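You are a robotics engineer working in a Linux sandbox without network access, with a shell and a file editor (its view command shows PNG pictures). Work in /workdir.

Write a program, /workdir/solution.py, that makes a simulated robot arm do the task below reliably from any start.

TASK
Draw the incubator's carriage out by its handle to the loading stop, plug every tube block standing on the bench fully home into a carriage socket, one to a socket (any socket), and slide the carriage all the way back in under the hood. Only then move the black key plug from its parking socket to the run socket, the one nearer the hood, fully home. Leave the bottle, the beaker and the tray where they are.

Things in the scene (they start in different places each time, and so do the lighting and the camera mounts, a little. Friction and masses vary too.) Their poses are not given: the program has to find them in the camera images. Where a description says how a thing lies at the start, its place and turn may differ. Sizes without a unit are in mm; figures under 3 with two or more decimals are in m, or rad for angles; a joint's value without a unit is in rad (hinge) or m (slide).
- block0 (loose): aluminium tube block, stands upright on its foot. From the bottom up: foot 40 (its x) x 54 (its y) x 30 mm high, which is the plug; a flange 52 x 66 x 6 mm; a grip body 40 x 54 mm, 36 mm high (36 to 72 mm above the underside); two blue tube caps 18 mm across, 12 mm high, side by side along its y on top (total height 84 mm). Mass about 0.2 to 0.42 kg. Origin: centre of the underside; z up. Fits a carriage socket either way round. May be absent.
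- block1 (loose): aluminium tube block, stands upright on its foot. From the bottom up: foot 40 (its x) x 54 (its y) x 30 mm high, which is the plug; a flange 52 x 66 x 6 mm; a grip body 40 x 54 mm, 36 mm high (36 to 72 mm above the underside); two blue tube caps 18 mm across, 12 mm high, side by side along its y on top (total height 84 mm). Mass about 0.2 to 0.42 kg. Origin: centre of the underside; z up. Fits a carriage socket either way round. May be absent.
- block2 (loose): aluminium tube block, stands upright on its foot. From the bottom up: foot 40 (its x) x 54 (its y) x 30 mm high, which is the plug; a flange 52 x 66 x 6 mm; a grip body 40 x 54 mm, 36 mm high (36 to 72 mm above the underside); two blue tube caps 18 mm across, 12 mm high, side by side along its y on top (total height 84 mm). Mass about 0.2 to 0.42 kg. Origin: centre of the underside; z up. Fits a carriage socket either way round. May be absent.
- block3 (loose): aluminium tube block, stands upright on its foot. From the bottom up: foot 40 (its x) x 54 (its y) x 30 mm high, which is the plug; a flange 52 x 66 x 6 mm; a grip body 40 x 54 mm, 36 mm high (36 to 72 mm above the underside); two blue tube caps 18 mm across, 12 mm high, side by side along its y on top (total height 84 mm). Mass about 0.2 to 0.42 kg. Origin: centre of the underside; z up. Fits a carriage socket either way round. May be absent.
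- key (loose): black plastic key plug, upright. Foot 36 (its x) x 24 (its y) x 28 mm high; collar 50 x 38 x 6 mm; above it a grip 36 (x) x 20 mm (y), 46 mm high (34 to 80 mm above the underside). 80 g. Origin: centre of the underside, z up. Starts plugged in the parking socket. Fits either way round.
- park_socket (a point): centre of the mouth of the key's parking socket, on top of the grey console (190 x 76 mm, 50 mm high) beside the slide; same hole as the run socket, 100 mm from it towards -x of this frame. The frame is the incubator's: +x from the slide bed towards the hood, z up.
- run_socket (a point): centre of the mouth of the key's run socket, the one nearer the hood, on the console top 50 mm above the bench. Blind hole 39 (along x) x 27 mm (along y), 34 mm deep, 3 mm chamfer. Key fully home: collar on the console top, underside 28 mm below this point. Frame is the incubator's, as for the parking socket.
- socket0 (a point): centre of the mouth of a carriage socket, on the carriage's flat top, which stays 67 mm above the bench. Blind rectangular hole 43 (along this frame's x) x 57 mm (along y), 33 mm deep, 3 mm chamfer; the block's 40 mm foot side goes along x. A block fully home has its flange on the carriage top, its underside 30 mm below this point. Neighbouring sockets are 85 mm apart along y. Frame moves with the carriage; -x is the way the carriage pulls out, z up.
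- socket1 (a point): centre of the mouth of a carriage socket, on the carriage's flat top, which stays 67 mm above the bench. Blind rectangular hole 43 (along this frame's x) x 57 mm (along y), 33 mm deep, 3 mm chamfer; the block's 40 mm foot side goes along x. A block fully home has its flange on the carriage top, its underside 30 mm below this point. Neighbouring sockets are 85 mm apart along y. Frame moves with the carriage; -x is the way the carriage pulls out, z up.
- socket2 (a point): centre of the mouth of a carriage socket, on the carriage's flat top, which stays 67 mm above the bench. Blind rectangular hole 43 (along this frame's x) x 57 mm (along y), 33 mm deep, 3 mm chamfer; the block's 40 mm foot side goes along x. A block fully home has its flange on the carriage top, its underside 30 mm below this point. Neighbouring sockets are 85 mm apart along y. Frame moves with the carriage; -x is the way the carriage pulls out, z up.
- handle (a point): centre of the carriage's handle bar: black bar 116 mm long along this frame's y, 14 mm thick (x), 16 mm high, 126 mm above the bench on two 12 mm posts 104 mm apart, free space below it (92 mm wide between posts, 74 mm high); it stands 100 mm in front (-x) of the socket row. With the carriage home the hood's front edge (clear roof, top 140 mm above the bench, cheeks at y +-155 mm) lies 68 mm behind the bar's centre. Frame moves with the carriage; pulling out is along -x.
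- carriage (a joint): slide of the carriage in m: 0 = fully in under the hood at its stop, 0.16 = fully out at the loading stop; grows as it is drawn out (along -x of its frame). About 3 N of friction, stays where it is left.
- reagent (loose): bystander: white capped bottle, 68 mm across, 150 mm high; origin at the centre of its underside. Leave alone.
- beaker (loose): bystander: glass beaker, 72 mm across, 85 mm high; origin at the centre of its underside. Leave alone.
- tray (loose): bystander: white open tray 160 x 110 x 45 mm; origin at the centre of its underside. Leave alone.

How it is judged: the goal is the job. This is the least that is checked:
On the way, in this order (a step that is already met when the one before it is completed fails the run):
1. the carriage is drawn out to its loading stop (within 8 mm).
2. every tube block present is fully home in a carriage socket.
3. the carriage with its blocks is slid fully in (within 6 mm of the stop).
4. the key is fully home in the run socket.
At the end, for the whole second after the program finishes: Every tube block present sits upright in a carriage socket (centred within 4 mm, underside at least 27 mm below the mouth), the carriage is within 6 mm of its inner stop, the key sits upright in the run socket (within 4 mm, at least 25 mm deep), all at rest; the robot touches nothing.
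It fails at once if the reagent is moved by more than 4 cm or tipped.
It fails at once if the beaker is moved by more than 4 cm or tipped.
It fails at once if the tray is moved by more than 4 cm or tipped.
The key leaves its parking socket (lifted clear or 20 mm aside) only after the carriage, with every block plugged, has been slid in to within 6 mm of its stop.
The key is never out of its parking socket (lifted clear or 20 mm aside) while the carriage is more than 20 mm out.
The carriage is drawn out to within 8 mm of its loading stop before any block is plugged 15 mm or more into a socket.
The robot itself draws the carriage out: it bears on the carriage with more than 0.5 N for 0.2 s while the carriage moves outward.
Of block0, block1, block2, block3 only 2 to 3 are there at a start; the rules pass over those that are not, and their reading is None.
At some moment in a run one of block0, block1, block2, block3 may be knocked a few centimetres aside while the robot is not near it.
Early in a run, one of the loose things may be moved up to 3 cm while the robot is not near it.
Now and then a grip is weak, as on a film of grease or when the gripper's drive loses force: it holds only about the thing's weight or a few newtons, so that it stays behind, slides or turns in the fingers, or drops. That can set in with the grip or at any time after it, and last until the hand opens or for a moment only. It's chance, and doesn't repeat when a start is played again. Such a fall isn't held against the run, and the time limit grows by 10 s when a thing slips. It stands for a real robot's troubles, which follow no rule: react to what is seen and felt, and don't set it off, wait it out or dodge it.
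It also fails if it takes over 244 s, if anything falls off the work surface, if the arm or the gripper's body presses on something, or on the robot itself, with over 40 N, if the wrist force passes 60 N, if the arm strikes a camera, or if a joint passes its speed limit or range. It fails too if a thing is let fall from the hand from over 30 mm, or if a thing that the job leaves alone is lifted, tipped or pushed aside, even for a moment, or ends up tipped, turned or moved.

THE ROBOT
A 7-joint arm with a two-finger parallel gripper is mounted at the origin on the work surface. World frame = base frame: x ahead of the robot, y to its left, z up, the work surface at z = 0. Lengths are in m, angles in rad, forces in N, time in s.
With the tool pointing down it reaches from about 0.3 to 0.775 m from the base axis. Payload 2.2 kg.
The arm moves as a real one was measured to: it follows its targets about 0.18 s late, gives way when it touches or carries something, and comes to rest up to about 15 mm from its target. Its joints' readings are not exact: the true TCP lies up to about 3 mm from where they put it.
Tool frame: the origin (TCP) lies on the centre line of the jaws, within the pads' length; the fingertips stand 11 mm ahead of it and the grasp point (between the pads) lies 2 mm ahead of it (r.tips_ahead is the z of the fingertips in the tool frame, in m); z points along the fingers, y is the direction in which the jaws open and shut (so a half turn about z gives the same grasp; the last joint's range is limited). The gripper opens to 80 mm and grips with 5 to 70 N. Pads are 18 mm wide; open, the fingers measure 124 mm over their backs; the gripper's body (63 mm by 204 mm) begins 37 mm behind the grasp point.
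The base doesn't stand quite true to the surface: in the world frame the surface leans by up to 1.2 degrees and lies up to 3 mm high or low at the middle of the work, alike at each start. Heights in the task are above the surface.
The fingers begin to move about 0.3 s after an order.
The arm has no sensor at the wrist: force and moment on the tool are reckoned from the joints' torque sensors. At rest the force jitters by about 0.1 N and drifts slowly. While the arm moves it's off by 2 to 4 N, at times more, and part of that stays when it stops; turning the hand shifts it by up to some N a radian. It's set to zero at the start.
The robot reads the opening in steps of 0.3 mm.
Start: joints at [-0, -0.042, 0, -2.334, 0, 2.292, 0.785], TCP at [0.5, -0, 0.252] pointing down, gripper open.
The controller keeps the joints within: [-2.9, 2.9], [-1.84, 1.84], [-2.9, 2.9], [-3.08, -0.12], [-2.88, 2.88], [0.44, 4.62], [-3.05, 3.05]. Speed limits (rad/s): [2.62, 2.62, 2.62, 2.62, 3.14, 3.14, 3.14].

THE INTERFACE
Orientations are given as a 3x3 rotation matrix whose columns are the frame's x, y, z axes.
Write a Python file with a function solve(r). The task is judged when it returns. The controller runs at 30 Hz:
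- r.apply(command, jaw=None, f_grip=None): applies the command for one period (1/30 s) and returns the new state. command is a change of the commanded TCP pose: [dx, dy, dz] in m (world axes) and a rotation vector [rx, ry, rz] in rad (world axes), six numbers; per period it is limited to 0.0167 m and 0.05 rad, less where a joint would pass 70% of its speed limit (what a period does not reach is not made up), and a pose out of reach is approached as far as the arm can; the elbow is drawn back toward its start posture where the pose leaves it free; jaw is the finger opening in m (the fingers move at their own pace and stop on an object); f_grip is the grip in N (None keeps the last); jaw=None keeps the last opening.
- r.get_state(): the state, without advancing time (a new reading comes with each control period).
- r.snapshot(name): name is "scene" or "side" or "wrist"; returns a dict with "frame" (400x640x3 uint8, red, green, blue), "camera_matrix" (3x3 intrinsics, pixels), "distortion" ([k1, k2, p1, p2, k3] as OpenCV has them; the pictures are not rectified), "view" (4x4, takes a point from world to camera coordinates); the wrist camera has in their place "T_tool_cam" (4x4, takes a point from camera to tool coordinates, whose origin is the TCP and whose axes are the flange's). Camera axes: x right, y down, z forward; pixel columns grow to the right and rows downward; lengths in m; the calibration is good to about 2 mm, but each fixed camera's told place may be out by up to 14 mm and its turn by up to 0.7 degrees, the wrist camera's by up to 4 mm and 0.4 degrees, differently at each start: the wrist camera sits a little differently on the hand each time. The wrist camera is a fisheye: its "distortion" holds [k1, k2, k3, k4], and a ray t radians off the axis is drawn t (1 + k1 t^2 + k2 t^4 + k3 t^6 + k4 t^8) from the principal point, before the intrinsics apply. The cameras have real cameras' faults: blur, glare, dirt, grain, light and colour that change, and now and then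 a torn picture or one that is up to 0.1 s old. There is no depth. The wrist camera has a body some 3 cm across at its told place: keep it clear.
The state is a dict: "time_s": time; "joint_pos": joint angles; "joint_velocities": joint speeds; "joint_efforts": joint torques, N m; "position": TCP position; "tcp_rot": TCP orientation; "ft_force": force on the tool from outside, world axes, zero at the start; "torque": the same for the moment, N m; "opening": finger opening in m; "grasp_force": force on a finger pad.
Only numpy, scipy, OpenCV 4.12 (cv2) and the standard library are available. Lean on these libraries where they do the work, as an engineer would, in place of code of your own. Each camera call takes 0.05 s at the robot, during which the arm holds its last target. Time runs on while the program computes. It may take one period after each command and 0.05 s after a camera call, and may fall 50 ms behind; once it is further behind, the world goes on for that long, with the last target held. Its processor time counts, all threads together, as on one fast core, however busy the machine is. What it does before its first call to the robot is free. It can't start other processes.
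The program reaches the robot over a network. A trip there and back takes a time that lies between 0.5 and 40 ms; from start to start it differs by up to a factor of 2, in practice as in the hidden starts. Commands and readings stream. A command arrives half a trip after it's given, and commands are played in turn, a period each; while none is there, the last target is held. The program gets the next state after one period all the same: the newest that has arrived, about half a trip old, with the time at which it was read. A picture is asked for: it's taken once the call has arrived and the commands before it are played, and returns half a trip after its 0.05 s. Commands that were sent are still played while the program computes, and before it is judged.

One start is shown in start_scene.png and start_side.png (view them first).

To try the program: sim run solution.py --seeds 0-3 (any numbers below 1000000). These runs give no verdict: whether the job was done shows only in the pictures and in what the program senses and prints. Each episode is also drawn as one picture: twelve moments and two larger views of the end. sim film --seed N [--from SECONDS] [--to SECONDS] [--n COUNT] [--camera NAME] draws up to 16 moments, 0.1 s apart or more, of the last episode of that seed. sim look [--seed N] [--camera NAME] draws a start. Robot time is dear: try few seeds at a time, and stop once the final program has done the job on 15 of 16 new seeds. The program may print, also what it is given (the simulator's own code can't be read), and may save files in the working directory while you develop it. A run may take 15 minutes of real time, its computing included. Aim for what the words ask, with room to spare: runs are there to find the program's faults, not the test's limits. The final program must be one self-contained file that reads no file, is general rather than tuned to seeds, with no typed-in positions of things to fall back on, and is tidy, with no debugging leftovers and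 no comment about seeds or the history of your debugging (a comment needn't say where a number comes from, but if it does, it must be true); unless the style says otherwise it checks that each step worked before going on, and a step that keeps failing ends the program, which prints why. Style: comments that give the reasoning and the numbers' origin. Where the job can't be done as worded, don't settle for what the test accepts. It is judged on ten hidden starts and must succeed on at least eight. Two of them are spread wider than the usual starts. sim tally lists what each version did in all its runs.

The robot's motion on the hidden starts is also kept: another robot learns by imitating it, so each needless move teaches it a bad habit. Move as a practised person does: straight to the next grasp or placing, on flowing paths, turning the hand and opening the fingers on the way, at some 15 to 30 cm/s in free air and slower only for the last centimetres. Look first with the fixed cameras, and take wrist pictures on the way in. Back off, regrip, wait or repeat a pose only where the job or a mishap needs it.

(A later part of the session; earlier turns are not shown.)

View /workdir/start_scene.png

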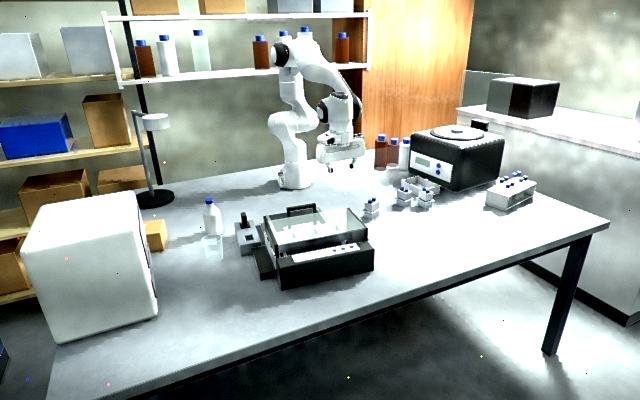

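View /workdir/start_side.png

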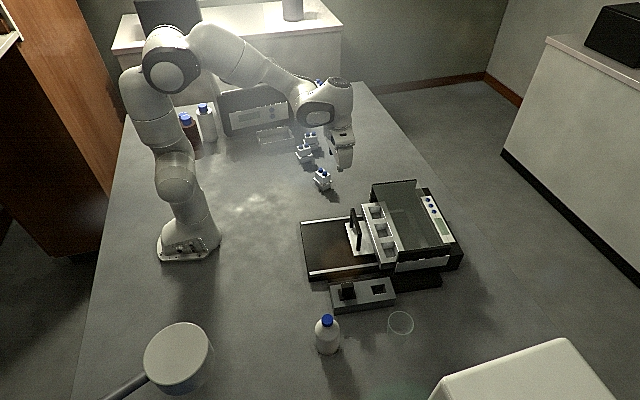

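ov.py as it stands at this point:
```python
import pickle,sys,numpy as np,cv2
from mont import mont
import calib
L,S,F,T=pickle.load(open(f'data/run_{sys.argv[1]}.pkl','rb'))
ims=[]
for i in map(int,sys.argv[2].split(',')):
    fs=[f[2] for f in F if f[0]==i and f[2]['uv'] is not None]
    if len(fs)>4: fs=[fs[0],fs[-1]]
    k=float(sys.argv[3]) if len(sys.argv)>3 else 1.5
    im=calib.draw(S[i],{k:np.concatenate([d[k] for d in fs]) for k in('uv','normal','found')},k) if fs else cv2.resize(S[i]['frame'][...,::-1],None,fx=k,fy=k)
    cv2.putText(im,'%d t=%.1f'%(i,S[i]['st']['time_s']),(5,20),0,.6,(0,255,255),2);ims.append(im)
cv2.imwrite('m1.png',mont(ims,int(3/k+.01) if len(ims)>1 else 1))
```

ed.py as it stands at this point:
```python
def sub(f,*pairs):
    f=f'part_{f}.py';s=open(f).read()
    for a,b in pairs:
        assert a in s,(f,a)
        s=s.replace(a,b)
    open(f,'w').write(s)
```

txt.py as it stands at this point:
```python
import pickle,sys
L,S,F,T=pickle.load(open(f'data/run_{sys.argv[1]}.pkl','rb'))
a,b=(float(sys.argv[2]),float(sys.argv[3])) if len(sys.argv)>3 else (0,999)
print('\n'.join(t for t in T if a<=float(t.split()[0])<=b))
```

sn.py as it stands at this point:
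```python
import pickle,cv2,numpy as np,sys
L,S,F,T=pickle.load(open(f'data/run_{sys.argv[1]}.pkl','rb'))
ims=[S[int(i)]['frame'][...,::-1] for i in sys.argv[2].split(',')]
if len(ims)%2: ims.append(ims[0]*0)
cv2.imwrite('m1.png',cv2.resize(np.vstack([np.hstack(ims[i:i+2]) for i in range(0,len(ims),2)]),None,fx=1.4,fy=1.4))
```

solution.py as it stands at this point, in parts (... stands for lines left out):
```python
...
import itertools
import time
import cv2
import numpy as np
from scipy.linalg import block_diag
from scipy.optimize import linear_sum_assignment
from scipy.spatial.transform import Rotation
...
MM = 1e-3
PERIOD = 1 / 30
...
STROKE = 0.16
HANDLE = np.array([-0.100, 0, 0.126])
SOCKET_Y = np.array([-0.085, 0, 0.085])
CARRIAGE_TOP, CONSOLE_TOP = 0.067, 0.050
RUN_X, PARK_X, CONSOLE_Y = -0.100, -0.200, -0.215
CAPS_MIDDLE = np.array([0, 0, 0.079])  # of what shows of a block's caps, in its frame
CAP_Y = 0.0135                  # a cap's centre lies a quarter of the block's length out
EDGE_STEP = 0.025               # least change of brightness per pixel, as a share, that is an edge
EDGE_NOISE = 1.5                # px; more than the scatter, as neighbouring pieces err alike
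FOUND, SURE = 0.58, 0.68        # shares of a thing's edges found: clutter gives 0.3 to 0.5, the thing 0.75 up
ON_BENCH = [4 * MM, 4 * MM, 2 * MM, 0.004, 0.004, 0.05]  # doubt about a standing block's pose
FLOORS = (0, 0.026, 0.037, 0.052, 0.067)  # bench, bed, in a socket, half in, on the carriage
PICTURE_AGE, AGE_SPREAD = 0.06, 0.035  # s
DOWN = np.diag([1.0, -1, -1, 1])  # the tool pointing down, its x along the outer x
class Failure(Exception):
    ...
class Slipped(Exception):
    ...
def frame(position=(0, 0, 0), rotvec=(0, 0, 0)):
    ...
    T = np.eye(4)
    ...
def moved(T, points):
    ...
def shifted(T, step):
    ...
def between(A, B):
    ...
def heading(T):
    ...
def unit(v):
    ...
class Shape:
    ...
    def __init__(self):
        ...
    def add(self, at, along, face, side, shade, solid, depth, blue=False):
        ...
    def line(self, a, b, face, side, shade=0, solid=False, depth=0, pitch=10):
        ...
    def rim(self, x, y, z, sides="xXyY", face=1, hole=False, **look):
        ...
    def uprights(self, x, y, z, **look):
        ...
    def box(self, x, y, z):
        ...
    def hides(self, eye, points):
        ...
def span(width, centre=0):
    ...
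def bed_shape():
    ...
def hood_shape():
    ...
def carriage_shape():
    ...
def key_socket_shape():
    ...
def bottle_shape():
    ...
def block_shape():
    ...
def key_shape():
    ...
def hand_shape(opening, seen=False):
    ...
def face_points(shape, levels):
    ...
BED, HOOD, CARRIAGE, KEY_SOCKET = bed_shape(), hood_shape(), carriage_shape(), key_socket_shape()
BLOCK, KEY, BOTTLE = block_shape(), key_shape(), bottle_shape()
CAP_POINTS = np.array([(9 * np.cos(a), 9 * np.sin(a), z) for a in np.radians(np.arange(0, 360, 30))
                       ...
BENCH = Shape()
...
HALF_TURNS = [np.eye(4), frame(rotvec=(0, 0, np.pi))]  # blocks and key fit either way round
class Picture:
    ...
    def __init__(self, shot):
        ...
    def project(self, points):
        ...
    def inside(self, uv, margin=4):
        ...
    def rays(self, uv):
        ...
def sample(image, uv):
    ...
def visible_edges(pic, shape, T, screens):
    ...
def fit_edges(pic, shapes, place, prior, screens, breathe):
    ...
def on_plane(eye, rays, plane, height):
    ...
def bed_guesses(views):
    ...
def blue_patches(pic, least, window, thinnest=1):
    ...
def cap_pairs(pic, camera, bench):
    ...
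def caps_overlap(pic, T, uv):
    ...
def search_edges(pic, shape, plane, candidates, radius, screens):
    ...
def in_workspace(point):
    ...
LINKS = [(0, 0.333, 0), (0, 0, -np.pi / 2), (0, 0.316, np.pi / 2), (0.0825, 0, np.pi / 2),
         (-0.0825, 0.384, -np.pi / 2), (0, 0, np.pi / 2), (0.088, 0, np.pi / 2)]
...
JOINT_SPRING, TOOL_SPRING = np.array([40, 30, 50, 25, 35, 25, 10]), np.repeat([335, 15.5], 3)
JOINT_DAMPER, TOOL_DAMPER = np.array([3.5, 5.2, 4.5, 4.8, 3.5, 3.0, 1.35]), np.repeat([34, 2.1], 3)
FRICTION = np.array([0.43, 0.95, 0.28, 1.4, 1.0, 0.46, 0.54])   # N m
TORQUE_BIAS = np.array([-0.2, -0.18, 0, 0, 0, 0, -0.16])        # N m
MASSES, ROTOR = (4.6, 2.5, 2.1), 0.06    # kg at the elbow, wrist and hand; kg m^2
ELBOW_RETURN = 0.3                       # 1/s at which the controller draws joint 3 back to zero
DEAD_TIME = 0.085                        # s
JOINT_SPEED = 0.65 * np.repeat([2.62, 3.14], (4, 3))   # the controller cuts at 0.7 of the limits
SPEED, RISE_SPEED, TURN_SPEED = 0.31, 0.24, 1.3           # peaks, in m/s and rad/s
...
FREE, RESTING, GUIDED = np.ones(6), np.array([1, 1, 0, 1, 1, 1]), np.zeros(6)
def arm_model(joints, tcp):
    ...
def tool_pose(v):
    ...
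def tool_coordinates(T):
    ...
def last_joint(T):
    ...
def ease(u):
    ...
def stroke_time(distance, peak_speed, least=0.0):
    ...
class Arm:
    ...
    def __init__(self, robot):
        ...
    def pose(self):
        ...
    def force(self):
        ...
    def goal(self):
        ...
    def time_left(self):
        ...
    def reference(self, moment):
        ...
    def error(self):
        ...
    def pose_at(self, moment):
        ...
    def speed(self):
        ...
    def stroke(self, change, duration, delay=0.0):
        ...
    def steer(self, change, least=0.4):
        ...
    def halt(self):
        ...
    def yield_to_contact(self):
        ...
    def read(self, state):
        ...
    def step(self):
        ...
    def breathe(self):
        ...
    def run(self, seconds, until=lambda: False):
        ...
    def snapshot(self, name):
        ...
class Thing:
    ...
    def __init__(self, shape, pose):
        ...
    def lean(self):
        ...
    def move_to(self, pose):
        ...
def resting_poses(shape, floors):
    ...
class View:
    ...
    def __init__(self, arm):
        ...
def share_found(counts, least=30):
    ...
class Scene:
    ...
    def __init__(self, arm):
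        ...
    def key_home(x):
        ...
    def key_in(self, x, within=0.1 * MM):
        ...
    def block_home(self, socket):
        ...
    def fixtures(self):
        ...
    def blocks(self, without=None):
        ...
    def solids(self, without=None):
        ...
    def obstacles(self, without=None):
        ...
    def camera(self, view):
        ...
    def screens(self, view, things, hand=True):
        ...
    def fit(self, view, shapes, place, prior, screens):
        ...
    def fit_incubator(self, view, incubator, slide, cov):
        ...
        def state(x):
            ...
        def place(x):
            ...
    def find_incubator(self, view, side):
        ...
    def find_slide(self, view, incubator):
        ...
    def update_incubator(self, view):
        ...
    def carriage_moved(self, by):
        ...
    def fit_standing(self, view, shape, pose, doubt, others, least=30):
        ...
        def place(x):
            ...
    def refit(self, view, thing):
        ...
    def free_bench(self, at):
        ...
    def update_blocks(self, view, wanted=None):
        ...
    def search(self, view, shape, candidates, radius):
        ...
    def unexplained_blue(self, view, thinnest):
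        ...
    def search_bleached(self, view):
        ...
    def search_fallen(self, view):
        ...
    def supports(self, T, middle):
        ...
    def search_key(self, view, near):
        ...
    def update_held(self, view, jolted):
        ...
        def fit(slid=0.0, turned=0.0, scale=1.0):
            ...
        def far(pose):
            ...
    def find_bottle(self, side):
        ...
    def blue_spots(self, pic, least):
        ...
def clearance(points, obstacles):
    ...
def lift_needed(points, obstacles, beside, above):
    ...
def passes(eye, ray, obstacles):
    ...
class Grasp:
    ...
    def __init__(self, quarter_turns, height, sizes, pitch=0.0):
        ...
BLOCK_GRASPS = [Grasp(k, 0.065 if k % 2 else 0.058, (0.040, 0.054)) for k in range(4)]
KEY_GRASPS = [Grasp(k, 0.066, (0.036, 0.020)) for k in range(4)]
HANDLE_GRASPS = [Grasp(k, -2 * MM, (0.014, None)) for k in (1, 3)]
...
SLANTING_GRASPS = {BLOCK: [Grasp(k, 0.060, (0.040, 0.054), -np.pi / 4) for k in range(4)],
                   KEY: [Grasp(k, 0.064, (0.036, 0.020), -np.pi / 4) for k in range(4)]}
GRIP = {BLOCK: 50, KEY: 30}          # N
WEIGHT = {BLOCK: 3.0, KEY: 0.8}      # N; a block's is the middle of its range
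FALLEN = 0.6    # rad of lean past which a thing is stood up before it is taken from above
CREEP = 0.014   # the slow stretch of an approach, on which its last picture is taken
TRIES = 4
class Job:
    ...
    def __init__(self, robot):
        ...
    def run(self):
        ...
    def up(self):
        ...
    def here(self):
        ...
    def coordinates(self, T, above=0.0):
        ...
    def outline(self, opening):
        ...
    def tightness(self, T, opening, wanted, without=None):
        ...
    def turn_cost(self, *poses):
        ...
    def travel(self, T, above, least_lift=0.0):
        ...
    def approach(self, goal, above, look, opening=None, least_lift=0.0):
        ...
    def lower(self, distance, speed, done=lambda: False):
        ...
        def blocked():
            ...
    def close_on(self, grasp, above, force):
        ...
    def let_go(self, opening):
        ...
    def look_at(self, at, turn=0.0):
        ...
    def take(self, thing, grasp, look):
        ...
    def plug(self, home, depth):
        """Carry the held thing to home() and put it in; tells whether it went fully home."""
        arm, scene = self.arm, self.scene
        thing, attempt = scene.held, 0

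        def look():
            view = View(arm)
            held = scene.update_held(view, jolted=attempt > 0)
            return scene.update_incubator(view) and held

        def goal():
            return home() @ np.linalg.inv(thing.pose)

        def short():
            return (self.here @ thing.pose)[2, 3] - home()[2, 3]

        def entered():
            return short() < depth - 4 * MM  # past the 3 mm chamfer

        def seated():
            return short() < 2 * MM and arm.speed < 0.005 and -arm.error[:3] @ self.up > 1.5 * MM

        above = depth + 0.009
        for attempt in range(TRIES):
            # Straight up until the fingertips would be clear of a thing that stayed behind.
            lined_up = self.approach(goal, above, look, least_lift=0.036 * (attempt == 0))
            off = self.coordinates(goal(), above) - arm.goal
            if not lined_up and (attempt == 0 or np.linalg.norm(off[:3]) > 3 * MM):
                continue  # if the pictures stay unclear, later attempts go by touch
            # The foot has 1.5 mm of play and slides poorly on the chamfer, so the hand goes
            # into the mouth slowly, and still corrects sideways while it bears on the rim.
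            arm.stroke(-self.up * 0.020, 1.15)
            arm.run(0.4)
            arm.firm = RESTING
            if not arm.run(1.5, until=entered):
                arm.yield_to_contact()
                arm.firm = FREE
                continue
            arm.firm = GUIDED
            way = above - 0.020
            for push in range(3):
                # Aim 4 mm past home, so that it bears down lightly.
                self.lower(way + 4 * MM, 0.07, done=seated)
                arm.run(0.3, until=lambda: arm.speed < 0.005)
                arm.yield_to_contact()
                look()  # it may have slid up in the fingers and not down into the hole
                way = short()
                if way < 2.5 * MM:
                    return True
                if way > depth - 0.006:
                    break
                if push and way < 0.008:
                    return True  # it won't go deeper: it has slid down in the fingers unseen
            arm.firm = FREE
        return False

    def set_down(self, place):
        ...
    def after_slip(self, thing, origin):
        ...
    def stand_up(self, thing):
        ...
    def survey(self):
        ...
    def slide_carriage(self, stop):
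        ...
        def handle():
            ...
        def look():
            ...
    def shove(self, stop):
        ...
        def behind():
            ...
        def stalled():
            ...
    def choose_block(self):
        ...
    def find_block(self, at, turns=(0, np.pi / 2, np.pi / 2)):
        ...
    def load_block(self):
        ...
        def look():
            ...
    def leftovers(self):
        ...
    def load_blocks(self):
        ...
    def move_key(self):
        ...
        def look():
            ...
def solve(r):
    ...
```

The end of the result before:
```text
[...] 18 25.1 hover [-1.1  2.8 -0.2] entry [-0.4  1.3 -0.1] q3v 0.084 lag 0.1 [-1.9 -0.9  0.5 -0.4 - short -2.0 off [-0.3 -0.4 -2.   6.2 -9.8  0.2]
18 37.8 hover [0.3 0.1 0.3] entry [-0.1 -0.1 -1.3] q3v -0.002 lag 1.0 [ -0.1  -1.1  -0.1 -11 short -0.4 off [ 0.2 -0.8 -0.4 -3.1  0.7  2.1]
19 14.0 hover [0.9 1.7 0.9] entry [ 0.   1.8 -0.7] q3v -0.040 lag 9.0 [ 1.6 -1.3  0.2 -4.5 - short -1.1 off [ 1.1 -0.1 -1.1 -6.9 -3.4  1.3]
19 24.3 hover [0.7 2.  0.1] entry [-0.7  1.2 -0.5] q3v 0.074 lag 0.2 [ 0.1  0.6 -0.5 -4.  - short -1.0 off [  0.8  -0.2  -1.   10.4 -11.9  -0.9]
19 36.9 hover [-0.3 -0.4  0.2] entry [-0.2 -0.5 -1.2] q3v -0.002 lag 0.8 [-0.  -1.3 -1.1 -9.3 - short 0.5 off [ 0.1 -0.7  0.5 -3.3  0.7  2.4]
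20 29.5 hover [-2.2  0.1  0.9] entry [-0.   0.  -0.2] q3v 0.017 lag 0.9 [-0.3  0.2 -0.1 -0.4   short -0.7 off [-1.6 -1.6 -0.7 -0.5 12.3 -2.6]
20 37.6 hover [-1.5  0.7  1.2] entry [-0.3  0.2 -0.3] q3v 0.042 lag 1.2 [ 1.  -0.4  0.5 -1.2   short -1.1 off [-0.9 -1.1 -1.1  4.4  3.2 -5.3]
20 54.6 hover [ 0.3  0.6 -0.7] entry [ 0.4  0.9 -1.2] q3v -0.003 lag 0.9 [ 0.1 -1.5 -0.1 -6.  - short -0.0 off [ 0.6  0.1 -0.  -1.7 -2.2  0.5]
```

```bash
cd /workdir; export OPENBLAS_NUM_THREADS=1; python3 - <<'P'
import pickle,numpy as np
import solution as s
np.set_printoptions(suppress=True,precision=1,linewidth=200)
L,S,F,T=pickle.load(open('data/run_20.pkl','rb'))
inc,slide=S[13]['scene'][:2]
for a,b in ((25.5,26.1),(28.5,29.5)):
  for l in L:
    if a<l['time_s']<b:
        P=np.eye(4);P[:3,:3]=l['tcp_rot'];P[:3,3]=l['position'];P=np.linalg.inv(inc)@P
        print('%.2f'%l['time_s'],(s.moved(P,(0,0,.06))-(-slide,-.085,.067))*1e3,P[:2,2]*1e3,np.array(l['ft_force']),np.array(l['torque'])*1e3)
P
python3 ov.py 20 12,13 2
```

View /workdir/m1.png

```text
25.53 [0.7 0.8 2. ] [-1.5  2. ] [ 0.1  1.1 -2.7] [ 63.8  25.2 -27.8]
25.57 [0.5 0.7 1. ] [-2.3  1.5] [-0.1  0.4 -2.6] [  6.4  45.8 -20.7]
25.60 [ 0.4  0.5 -0. ] [-2.7  1. ] [ 0.2  0.5 -2.8] [31.9 17.9  9.8]
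25.63 [ 0.3  0.3 -1.1] [-2.8  0.5] [ 0.3  0.5 -2.4] [-0.7 26.1  4.4]
25.67 [ 0.3  0.2 -2.1] [-2.8  0.1] [ 0.4  0.6 -2.9] [39.2 -8.5  7.7]
25.70 [ 0.4 -0.  -3. ] [-2.2 -0.3] [-2.   1.8  8.4] [ 94.  308.9  31.2]
25.73 [ 1.4 -0.3 -2.7] [ 1.  -1.1] [ 0.9  0.5 -1.4] [ -3.1 -83.4  17.5]
25.77 [ 1.8 -0.4 -2.7] [ 2.5 -1.2] [ 0.2  0.9 -0. ] [-8.5 46.9 11.4]
25.80 [ 2.2 -0.4 -2.8] [ 3.7 -1.3] [-0.1  0.8  2. ] [-43.8  80.9  21.6]
25.83 [ 2.4 -0.5 -2.8] [ 4.7 -1.3] [-0.1  0.4  1.3] [-81.1  41.4   7.7]
25.87 [ 2.6 -0.6 -2.9] [ 5.3 -1.3] [-0.4  0.4  2.1] [-39.5  81.2   8.7]
25.90 [ 2.6 -0.6 -2.9] [ 5.6 -1.2] [-0.3  0.5  2.4] [-60.5  89.6   3.1]
25.93 [ 2.7 -0.6 -2.9] [ 5.8 -1.2] [-0.5  0.4  3.1] [-84.7 113.2   2.8]
25.97 [ 2.7 -0.6 -2.9] [ 5.8 -1.2] [-0.5  0.4  3.4] [-92.8 116.6  19. ]
26.00 [ 2.8 -0.6 -2.9] [ 5.8 -1.2] [-0.5  0.3  3.2] [-71.2 114.4   1.3]
26.03 [ 2.8 -0.6 -2.9] [ 5.8 -1.3] [-0.6  0.2  3.6] [-68.5 127.    8.4]
26.07 [ 2.8 -0.6 -2.9] [ 5.7 -1.4] [-0.7  0.2  3.6] [-52.8 119.3   5.4]
28.52 [-1.4  0.1  2.7] [-9.5 -1.8] [ 1.1  2.1 -1. ] [-55.9   3.   33.4]
28.56 [-1. -0.  2.] [-9.1 -2. ] [ 1.   2.7 -1.6] [ 52.5 -18.3   0. ]
28.59 [-0.6 -0.2  1.1] [-8.5 -2.1] [ 0.5  2.1 -2.1] [ 54.8 -12.5 -45.8]
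28.62 [-0.3 -0.3  0.2] [-8.  -2.3] [ 0.6  2.2 -2.1] [ 68.5 -22.4 -20.4]
28.66 [-0.1 -0.4 -0.8] [-7.5 -2.5] [ 0.1  2.4 -2.2] [ 95.4   1.2 -88.6]
28.69 [ 0.  -0.5 -1.9] [-7.2 -2.5] [ 0.4  2.4 -2.1] [ 77.6  -6.8 -45.8]
28.73 [ 0.1 -0.5 -3. ] [-7.  -2.6] [-0.8  1.7 -0.7] [-86.7 246.8 -68.6]
28.76 [-0.1 -0.5 -4.2] [-7.4 -2.5] [-0.8  1.3 -1.5] [ -46.3  127.8 -124.8]
28.79 [-0.1 -0.6 -5.3] [-7.5 -2.5] [-0.3  1.9 -1.8] [   3.3   63.3 -103.5]
28.82 [-0.1 -0.6 -6.3] [-7.4 -2.5] [-0.2  2.2 -1.5] [-21.5  60.5 -93.8]
28.86 [-0.1 -0.6 -7.3] [-7.2 -2.5] [ 0.4  2.1 -1.7] [ -1.5  29.7 -26.8]
28.89 [-0.1 -0.6 -8.2] [-7.1 -2.5] [ 0.3  1.5 -1.1] [-89.5 100.   -9.6]
28.93 [-0.1 -0.6 -9.2] [-7.1 -2.5] [ 0.3  2.1 -1.1] [-42.8  83.5 -30.7]
28.96 [ -0.2  -0.5 -10.1] [-7.3 -2.4] [-0.3  1.9 -1.4] [ 13.3  71.3 -98.7]
28.99 [ -0.2  -0.5 -11.3] [-7.4 -2.4] [-0.2  1.4 -1.1] [-30.3  68.  -90. ]
29.02 [ -0.3  -0.5 -12.6] [-7.6 -2.5] [-0.5  2.  -0.8] [ -33.2   79.1 -117.5]
29.06 [ -0.4  -0.5 -14.3] [-7.7 -2.5] [ 0.2  2.2 -1.1] [-14.2  26.2 -34.6]
29.09 [ -0.4  -0.5 -16.1] [-7.6 -2.5] [ 0.8  2.8 -1.8] [ 93.6 -18.5 -16.7]
29.12 [ -0.5  -0.4 -18.2] [-7.6 -2.4] [ 0.1  2.2 -1.2] [ -9.6  43.  -55.4]
29.16 [ -0.5  -0.4 -20.5] [-7.5 -2.1] [-0.5  1.9 -2.1] [  52.8   45.4 -116.9]
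29.19 [ -0.6  -0.3 -22.8] [-7.4 -1.7] [ 0.4  0.9 -2. ] [-41.8  -4.   14.4]
29.23 [ -0.7  -0.3 -25.2] [-7.2 -1.2] [-0.6 -0.2 -3.1] [ 47.6  20.  -63.1]
29.26 [ -0.7  -0.4 -27.4] [-7.  -0.6] [-0.5  0.3 -2.5] [-37.5  58.2 -83. ]
29.29 [ -0.8  -0.5 -29.6] [-6.9  0.1] [-0.1  0.5 -2.9] [  3.4  36.8 -31.3]
29.32 [ -0.9  -0.6 -31.4] [-6.7  0.6] [-0.6  0.5 -1.6] [-133.7  111.3  -92.3]
29.36 [ -0.7  -0.8 -32.6] [-5.6  0.7] [-5.3  2.8 18. ] [-555.4  886.7 -143.4]
29.39 [  0.2  -0.9 -32.2] [-3.3  0.5] [-2.7  1.1 -0.4] [ -80.2  522.7 -138. ]
29.43 [  0.1  -0.9 -32.4] [-3.6  0.6] [-2.7  1.6  2.3] [ -95.6  415.  -129.9]
29.46 [  0.2  -0.9 -32.4] [-3.5  0.6] [-2.7  1.3  0.5] [ -38.6  427.3 -140.6]
```

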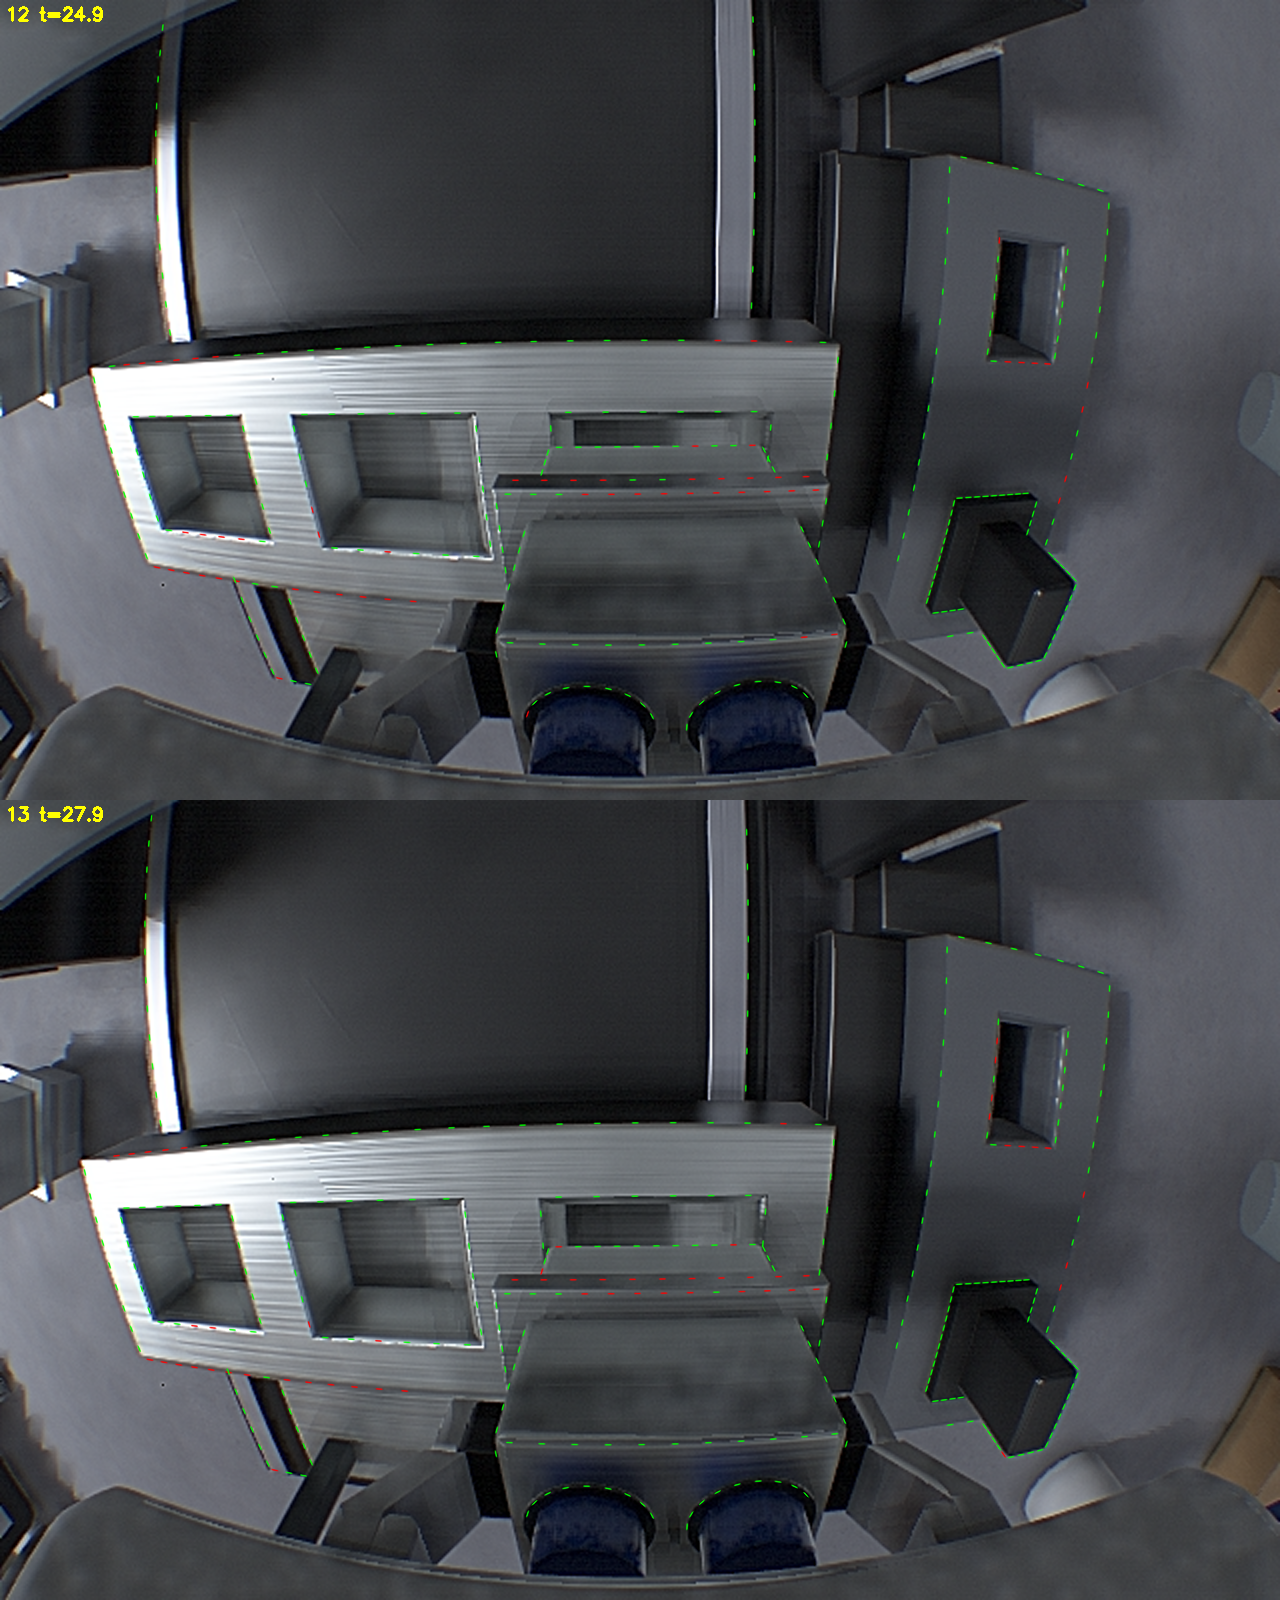

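```bash
cd /workdir; export OPENBLAS_NUM_THREADS=1; python3 - <<'P'
from ed import sub
sub('job',("            return home() @ np.linalg.inv(thing.pose)\n","            return frame((AIMS[attempt], 0, 0)) @ home() @ np.linalg.inv(thing.pose)\n"),
("        for attempt in range(TRIES):\n            # Straight up","        for attempt in range(len(AIMS)):\n            # Straight up"),
("TRIES = 4\n","""TRIES = 4
# Pressing on a socket's rim makes the arm give some 2 mm away from its base (+x), which lets a
# thing in that was aimed short.  So the first aim is short; later ones feel to either side.
AIMS = np.array([-0.8, -1.8, 0.4, -0.8]) * MM
"""))
P
cat > inj.sh <<'E'
#!/bin/bash
cd /workdir; python3 build.py inj$1.py "$2" && sim run inj$1.py --seeds $1 > o$1.txt; k=$(grep -o 'KEY [0-9]*' o$1.txt | cut -d' ' -f2); mv data/r_$k.pkl data/run_$1.pkl; rm inj$1.py; grep -v -e 'KEY ' -e printed: o$1.txt
E
./inj.sh 20 "[('block',1.0,20,8),('key',0.5,20,6)]" & sleep 2; ./inj.sh 21 "[('block',0.6,20,8)]"; wait; for s in 20 21; do python3 txt.py $s 9 100| grep -v -e '  inc' -e held -e '  stand' -e travel| cut -c1-190 | head -60; done
```

```text
seed 21: ran (23.92 s, 0.63 s of it while the program computed)
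  peaks (forces smoothed over 0.04 s; joint_speed as a share of its limit): {'wrist_N': 10.31, 'joint_speed': 0.48}
    11.1 the block slipped
    22.4 stopped: a block is lost
seed 21 drawn, picture: /workdir/pics/film_51_21.png
1 run
seed 20: ran (23.1 s, 4.38 s of it while the program computed)
  peaks (forces smoothed over 0.04 s; joint_speed as a share of its limit): {'wrist_N': 11.0, 'joint_speed': 0.55}
    11.6 the block slipped
    20.8 stopped: a block is lost
seed 20 drawn, picture: /workdir/pics/film_50_20.png
1 run
  9.32 closed 53.8 force 50.0 err [ 0.5 -0.5 -0.  -3.1 -1.1 -1.4]
 10.32 INJECT ('block', 1.0, 20, 8) at [-120.  141.   89.]
 11.55 PRINT the block slipped
 13.42   fallen ranked [73. 72. 69. 67. 67. 64. 61. 59. 58. 56. 55. 55. 53. 51. 51. 50.] fits []
 13.42   fallen ranked [64. 62. 62. 62. 62. 61. 60. 59. 59. 58. 58. 57. 56. 56. 56. 56.] fits []
 13.42   fallen ranked [65. 65. 65. 65. 65. 65. 64. 64. 63. 62. 62. 61. 61. 60. 60. 60.] fits []
 13.42   fallen ranked [] fits []
 13.42   fallen ranked [] fits []
 17.02   fallen ranked [76. 75. 73. 71. 68. 65. 64. 62. 62. 61. 60. 56. 56. 56. 54. 54.] fits []
 17.77   fallen ranked [68. 66. 63. 61. 61. 60. 60. 60. 60. 60. 60. 60. 60. 60. 60. 59.] fits []
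 17.77   fallen ranked [66. 66. 65. 65. 65. 65. 65. 64. 64. 64. 64. 64. 64. 64. 64. 63.] fits []
 20.75   fallen ranked [84. 82. 74. 74. 69. 69. 65. 65. 63. 55. 54. 52. 52. 50. 50. 49.] fits []
 20.75   fallen ranked [72. 72. 72. 71. 70. 69. 67. 67. 67. 66. 65. 65. 64. 63. 63. 61.] fits []
 20.75   fallen ranked [72. 71. 71. 70. 70. 70. 69. 68. 68. 67. 67. 67. 67. 67. 67. 67.] fits []
 20.75 PRINT stopped: a block is lost
  9.27 closed 53.8 force 49.9 err [ 0.2  0.1 -0.2  0.2  0.1  0.4]
  9.90 INJECT ('block', 0.6, 20, 8) at [-313.  291.   67.]
 11.07 PRINT the block slipped
 19.93   fallen ranked [] fits []
 22.43   fallen ranked [] fits []
 22.43 PRINT stopped: a block is lost
```

```bash
cd /workdir; python3 txt.py 21 9 100| grep -v -e held | cut -c1-190 | head -40; python3 txt.py 20 13 14| grep stand | head -17| cut -c1-150; python3 sn.py 20 8,9,10; cp m1.png m2.png; python3 sn.py 21 7,8,9,10
```

View /workdir/m1.png

View /workdir/m2.png

```text
  9.27 closed 53.8 force 49.9 err [ 0.2  0.1 -0.2  0.2  0.1  0.4]
  9.27 travel top 156 rise 88 across [ 115. -402.   12.   -1.    0.  938.] up 1.22 wait 0.20 span 2.53 sink 1.60 down 1.26
  9.90 INJECT ('block', 0.6, 20, 8) at [-313.  291.   67.]
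 11.07 PRINT the block slipped
 11.93 travel top 0 rise -21 across [12. 62. -2. -0.  0. -1.] up 0.75 wait 0.00 span 0.80 sink 0.15 down 0.75
 12.93   inc[7] [159 138  91  89  54  52  24  18] dx [-1.1 -1.5 -0.4  0.7  1.8  1.   0.1] mount [ 1.4  1.6 -0.1 -0.5 -1.8  5.1] age 1 v 5 q 158.9
 12.93 travel top 0 rise -0 across [  -26.    41.    -1.     1.     2. -4712.] up 0.75 wait 0.00 span 6.80 sink 3.50 down 3.40
 19.93   inc[8] [99 90 40 40  0  0  0  0] dx [-1.4 -1.6  0.4 -0.6  0.1 -0.5  0.1] mount [ 0.3  1.4 -0.2 -0.7 -2.3  5. ] age -1 v 1 q 159.0
 19.93   fallen ranked [] fits []
 19.93 travel top 0 rise 0 across [ -44.  -27.    1.   -1.    0. 1572.] up 0.75 wait 0.00 span 2.27 sink 1.25 down 1.13
 22.43   inc[9] [158 128  61  61  55  55  22  21] dx [ 1.7  0.7  0.5 -2.  -0.9  1.9  0.4] mount [ 0.4  1.7 -0.1 -1.6 -3.2  4.7] age -2 v 1 q 159.4
 22.43   fallen ranked [] fits []
 22.43 PRINT stopped: a block is lost
 13.42   stand[8] at [-183.  -31.   67.] [110  39] 0.35 dx [  1.1   1.5  -3.2  10.1 -26.9  25.2   0.9] v 6
 13.42   stand[8] at [-191.  -26.   52.] [110  38] 0.35 dx [ -1.2   0.5   0.9   8.  -27.4   7.8  -0. ] v 6
 13.42   stand[8] at [-183.  -31.   67.] [109  31] 0.28 dx [  0.    1.7  -0.7  27.1 -35.   24.5   0.4] v 6
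 13.42   stand[8] at [-191.  -26.   52.] [109  36] 0.33 dx [ -0.1   1.1  -4.8   6.3 -12.9 -15.8   1.5] v 6
 13.42   stand[8] at [-191.  -26.   52.] [111  34] 0.31 dx [ -0.4   0.5  -4.1 -65.7  -3.3  38.3   1.2] v 6
 13.42   stand[8] at [-183.  -31.   67.] [110  31] 0.28 dx [  1.7  -2.2   1.2  15.  -26.1  33.3  -1. ] v 6
 13.42   stand[8] at [-198.  -20.   37.] [91 40] 0.44 dx [ -1.2  -0.6  -2.4   7.1 -23.3  -2.6   0.8] v 6
 13.42   stand[8] at [-198.  -20.   37.] [110  39] 0.35 dx [ -0.5   1.7   3.4  14.7 -23.8 103.4  -0.8] v 6
 13.42   stand[8] at [-198.  -20.   37.] [108  38] 0.35 dx [ 0.9  1.2  4.2  7.9  9.5 16.8 -1.1] v 6
 13.42   stand[8] at [-183.  -31.   67.] [123  42] 0.34 dx [ 2.5 -2.4  0.5 14.  20.7 17.8 -0.9] v 6
 13.42   stand[8] at [-191.  -26.   52.] [114  41] 0.36 dx [  1.    0.5  -5.6 -83.9  15.4   8.4   1.4] v 6
 13.42   stand[8] at [-191.  -26.   52.] [110  27] 0.25 dx [  0.7   2.4  -4.1  30.5 -26.5  72.6   1. ] v 6
 13.42   stand[8] at [-204.  -15.   26.] [90 33] 0.37 dx [ -0.9  -1.3  -0.6  27.8 -30.4   8.8   0.1] v 6
 13.42   stand[8] at [-183.  -31.   67.] [124  35] 0.28 dx [ -0.5   0.8   5.2  -7.8 -72.6   6.5  -1.5] v 6
 13.42   stand[8] at [-204.  -15.   26.] [89 29] 0.33 dx [ -0.2  -0.9  -0.7  40.3 -17.6  95.7   0. ] v 6
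 13.42   stand[8] at [-198.  -20.   37.] [97 33] 0.34 dx [ 0.1  0.8 -1.6 28.8 19.1 50.6  0.5] v 6
 13.42   stand[8] at [-230.   46.  106.] [109  48] 0.44 dx [ -3.   -1.9   2.6 153.5 -48.   -5.4   1.3] v 6
Traceback (most recent call last):
  File "/workdir/sn.py", line 3, in <module>
    ims=[S[int(i)]['frame'][...,::-1] for i in sys.argv[2].split(',')]
         ~^^^^^^^^
IndexError: list index out of range
```

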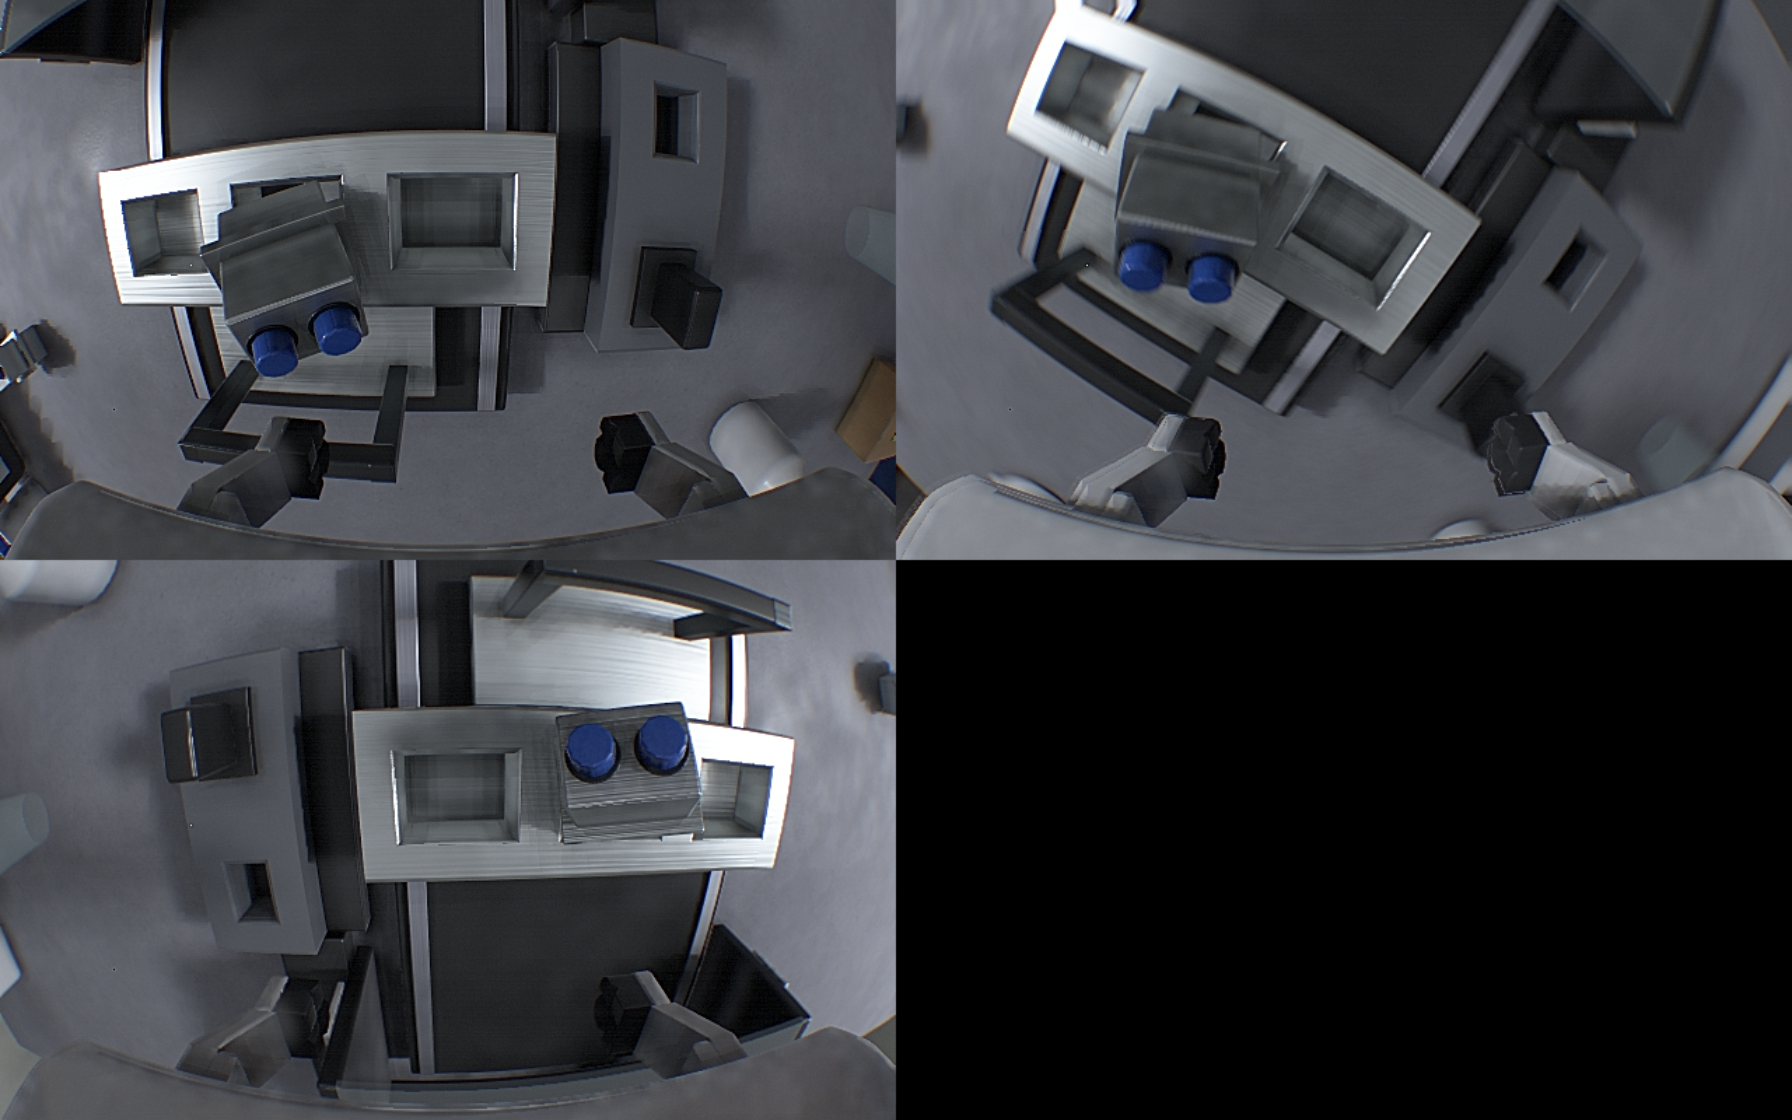

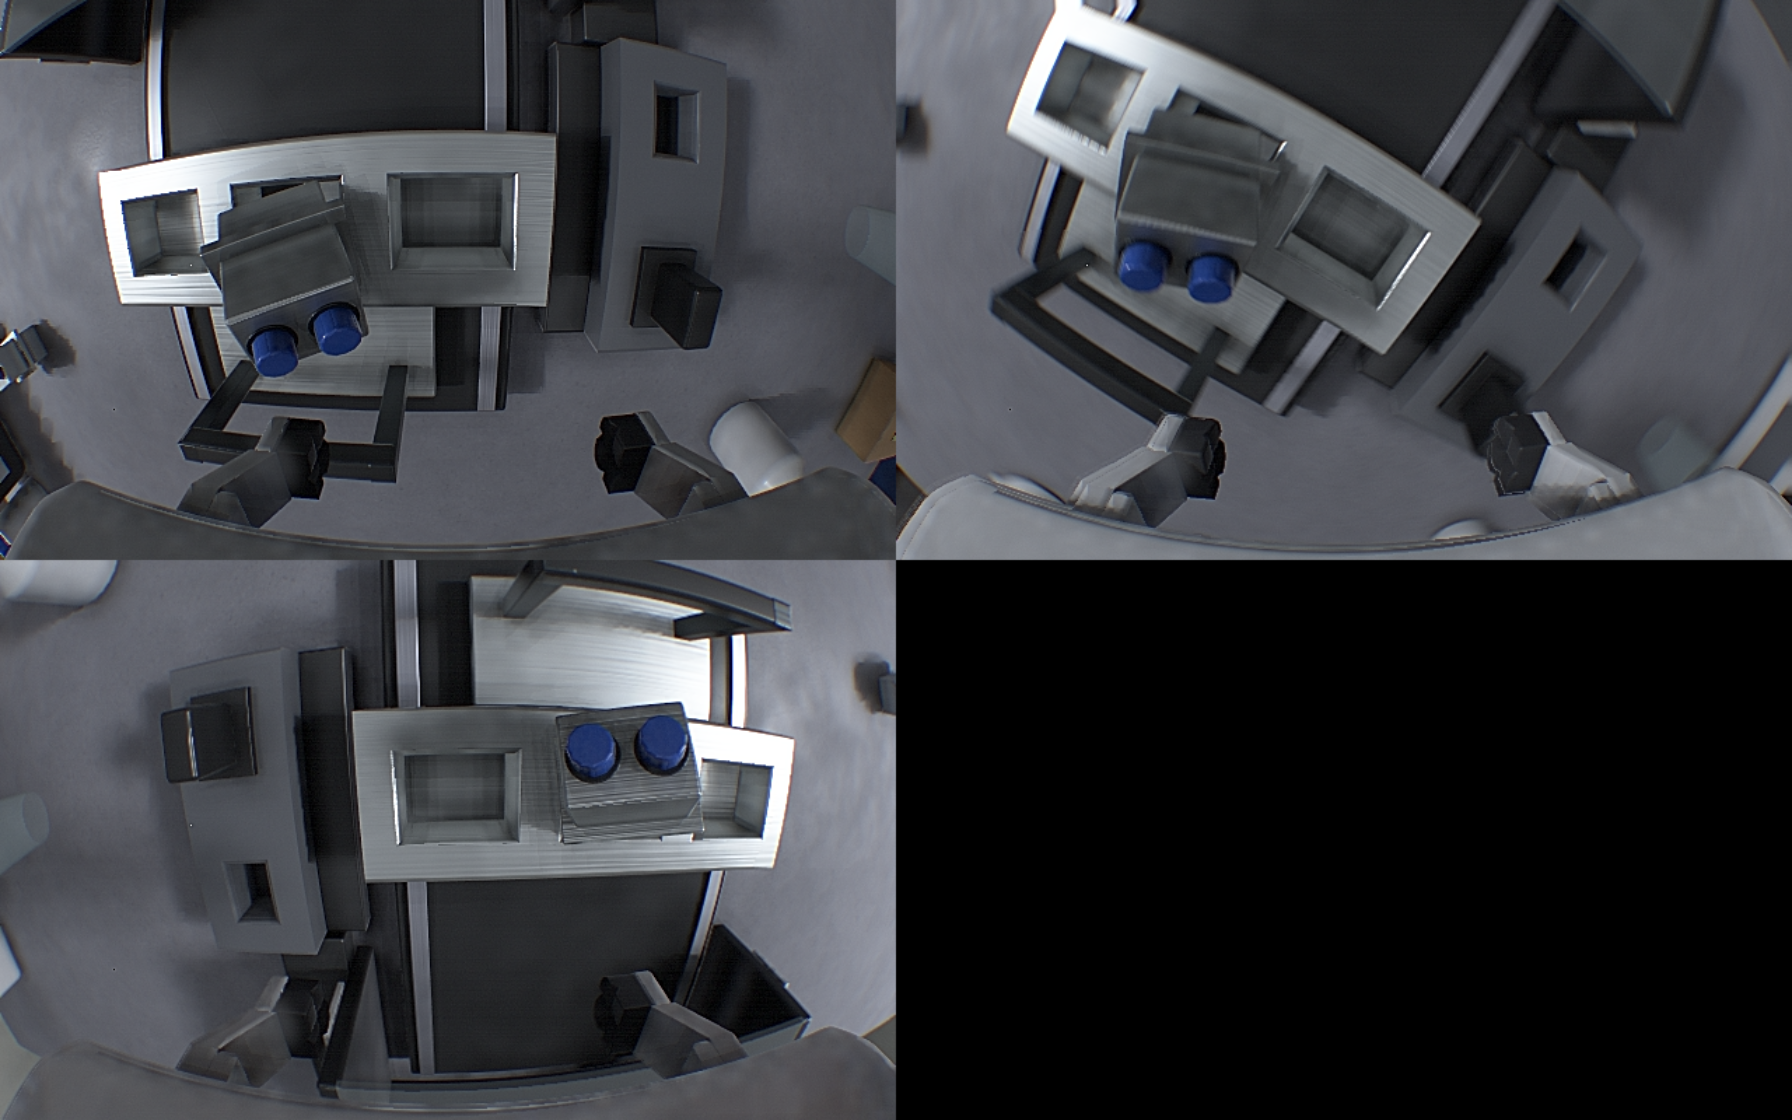

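```bash
cd /workdir; python3 sn.py 21 6,7,8,9
```

View /workdir/m1.png

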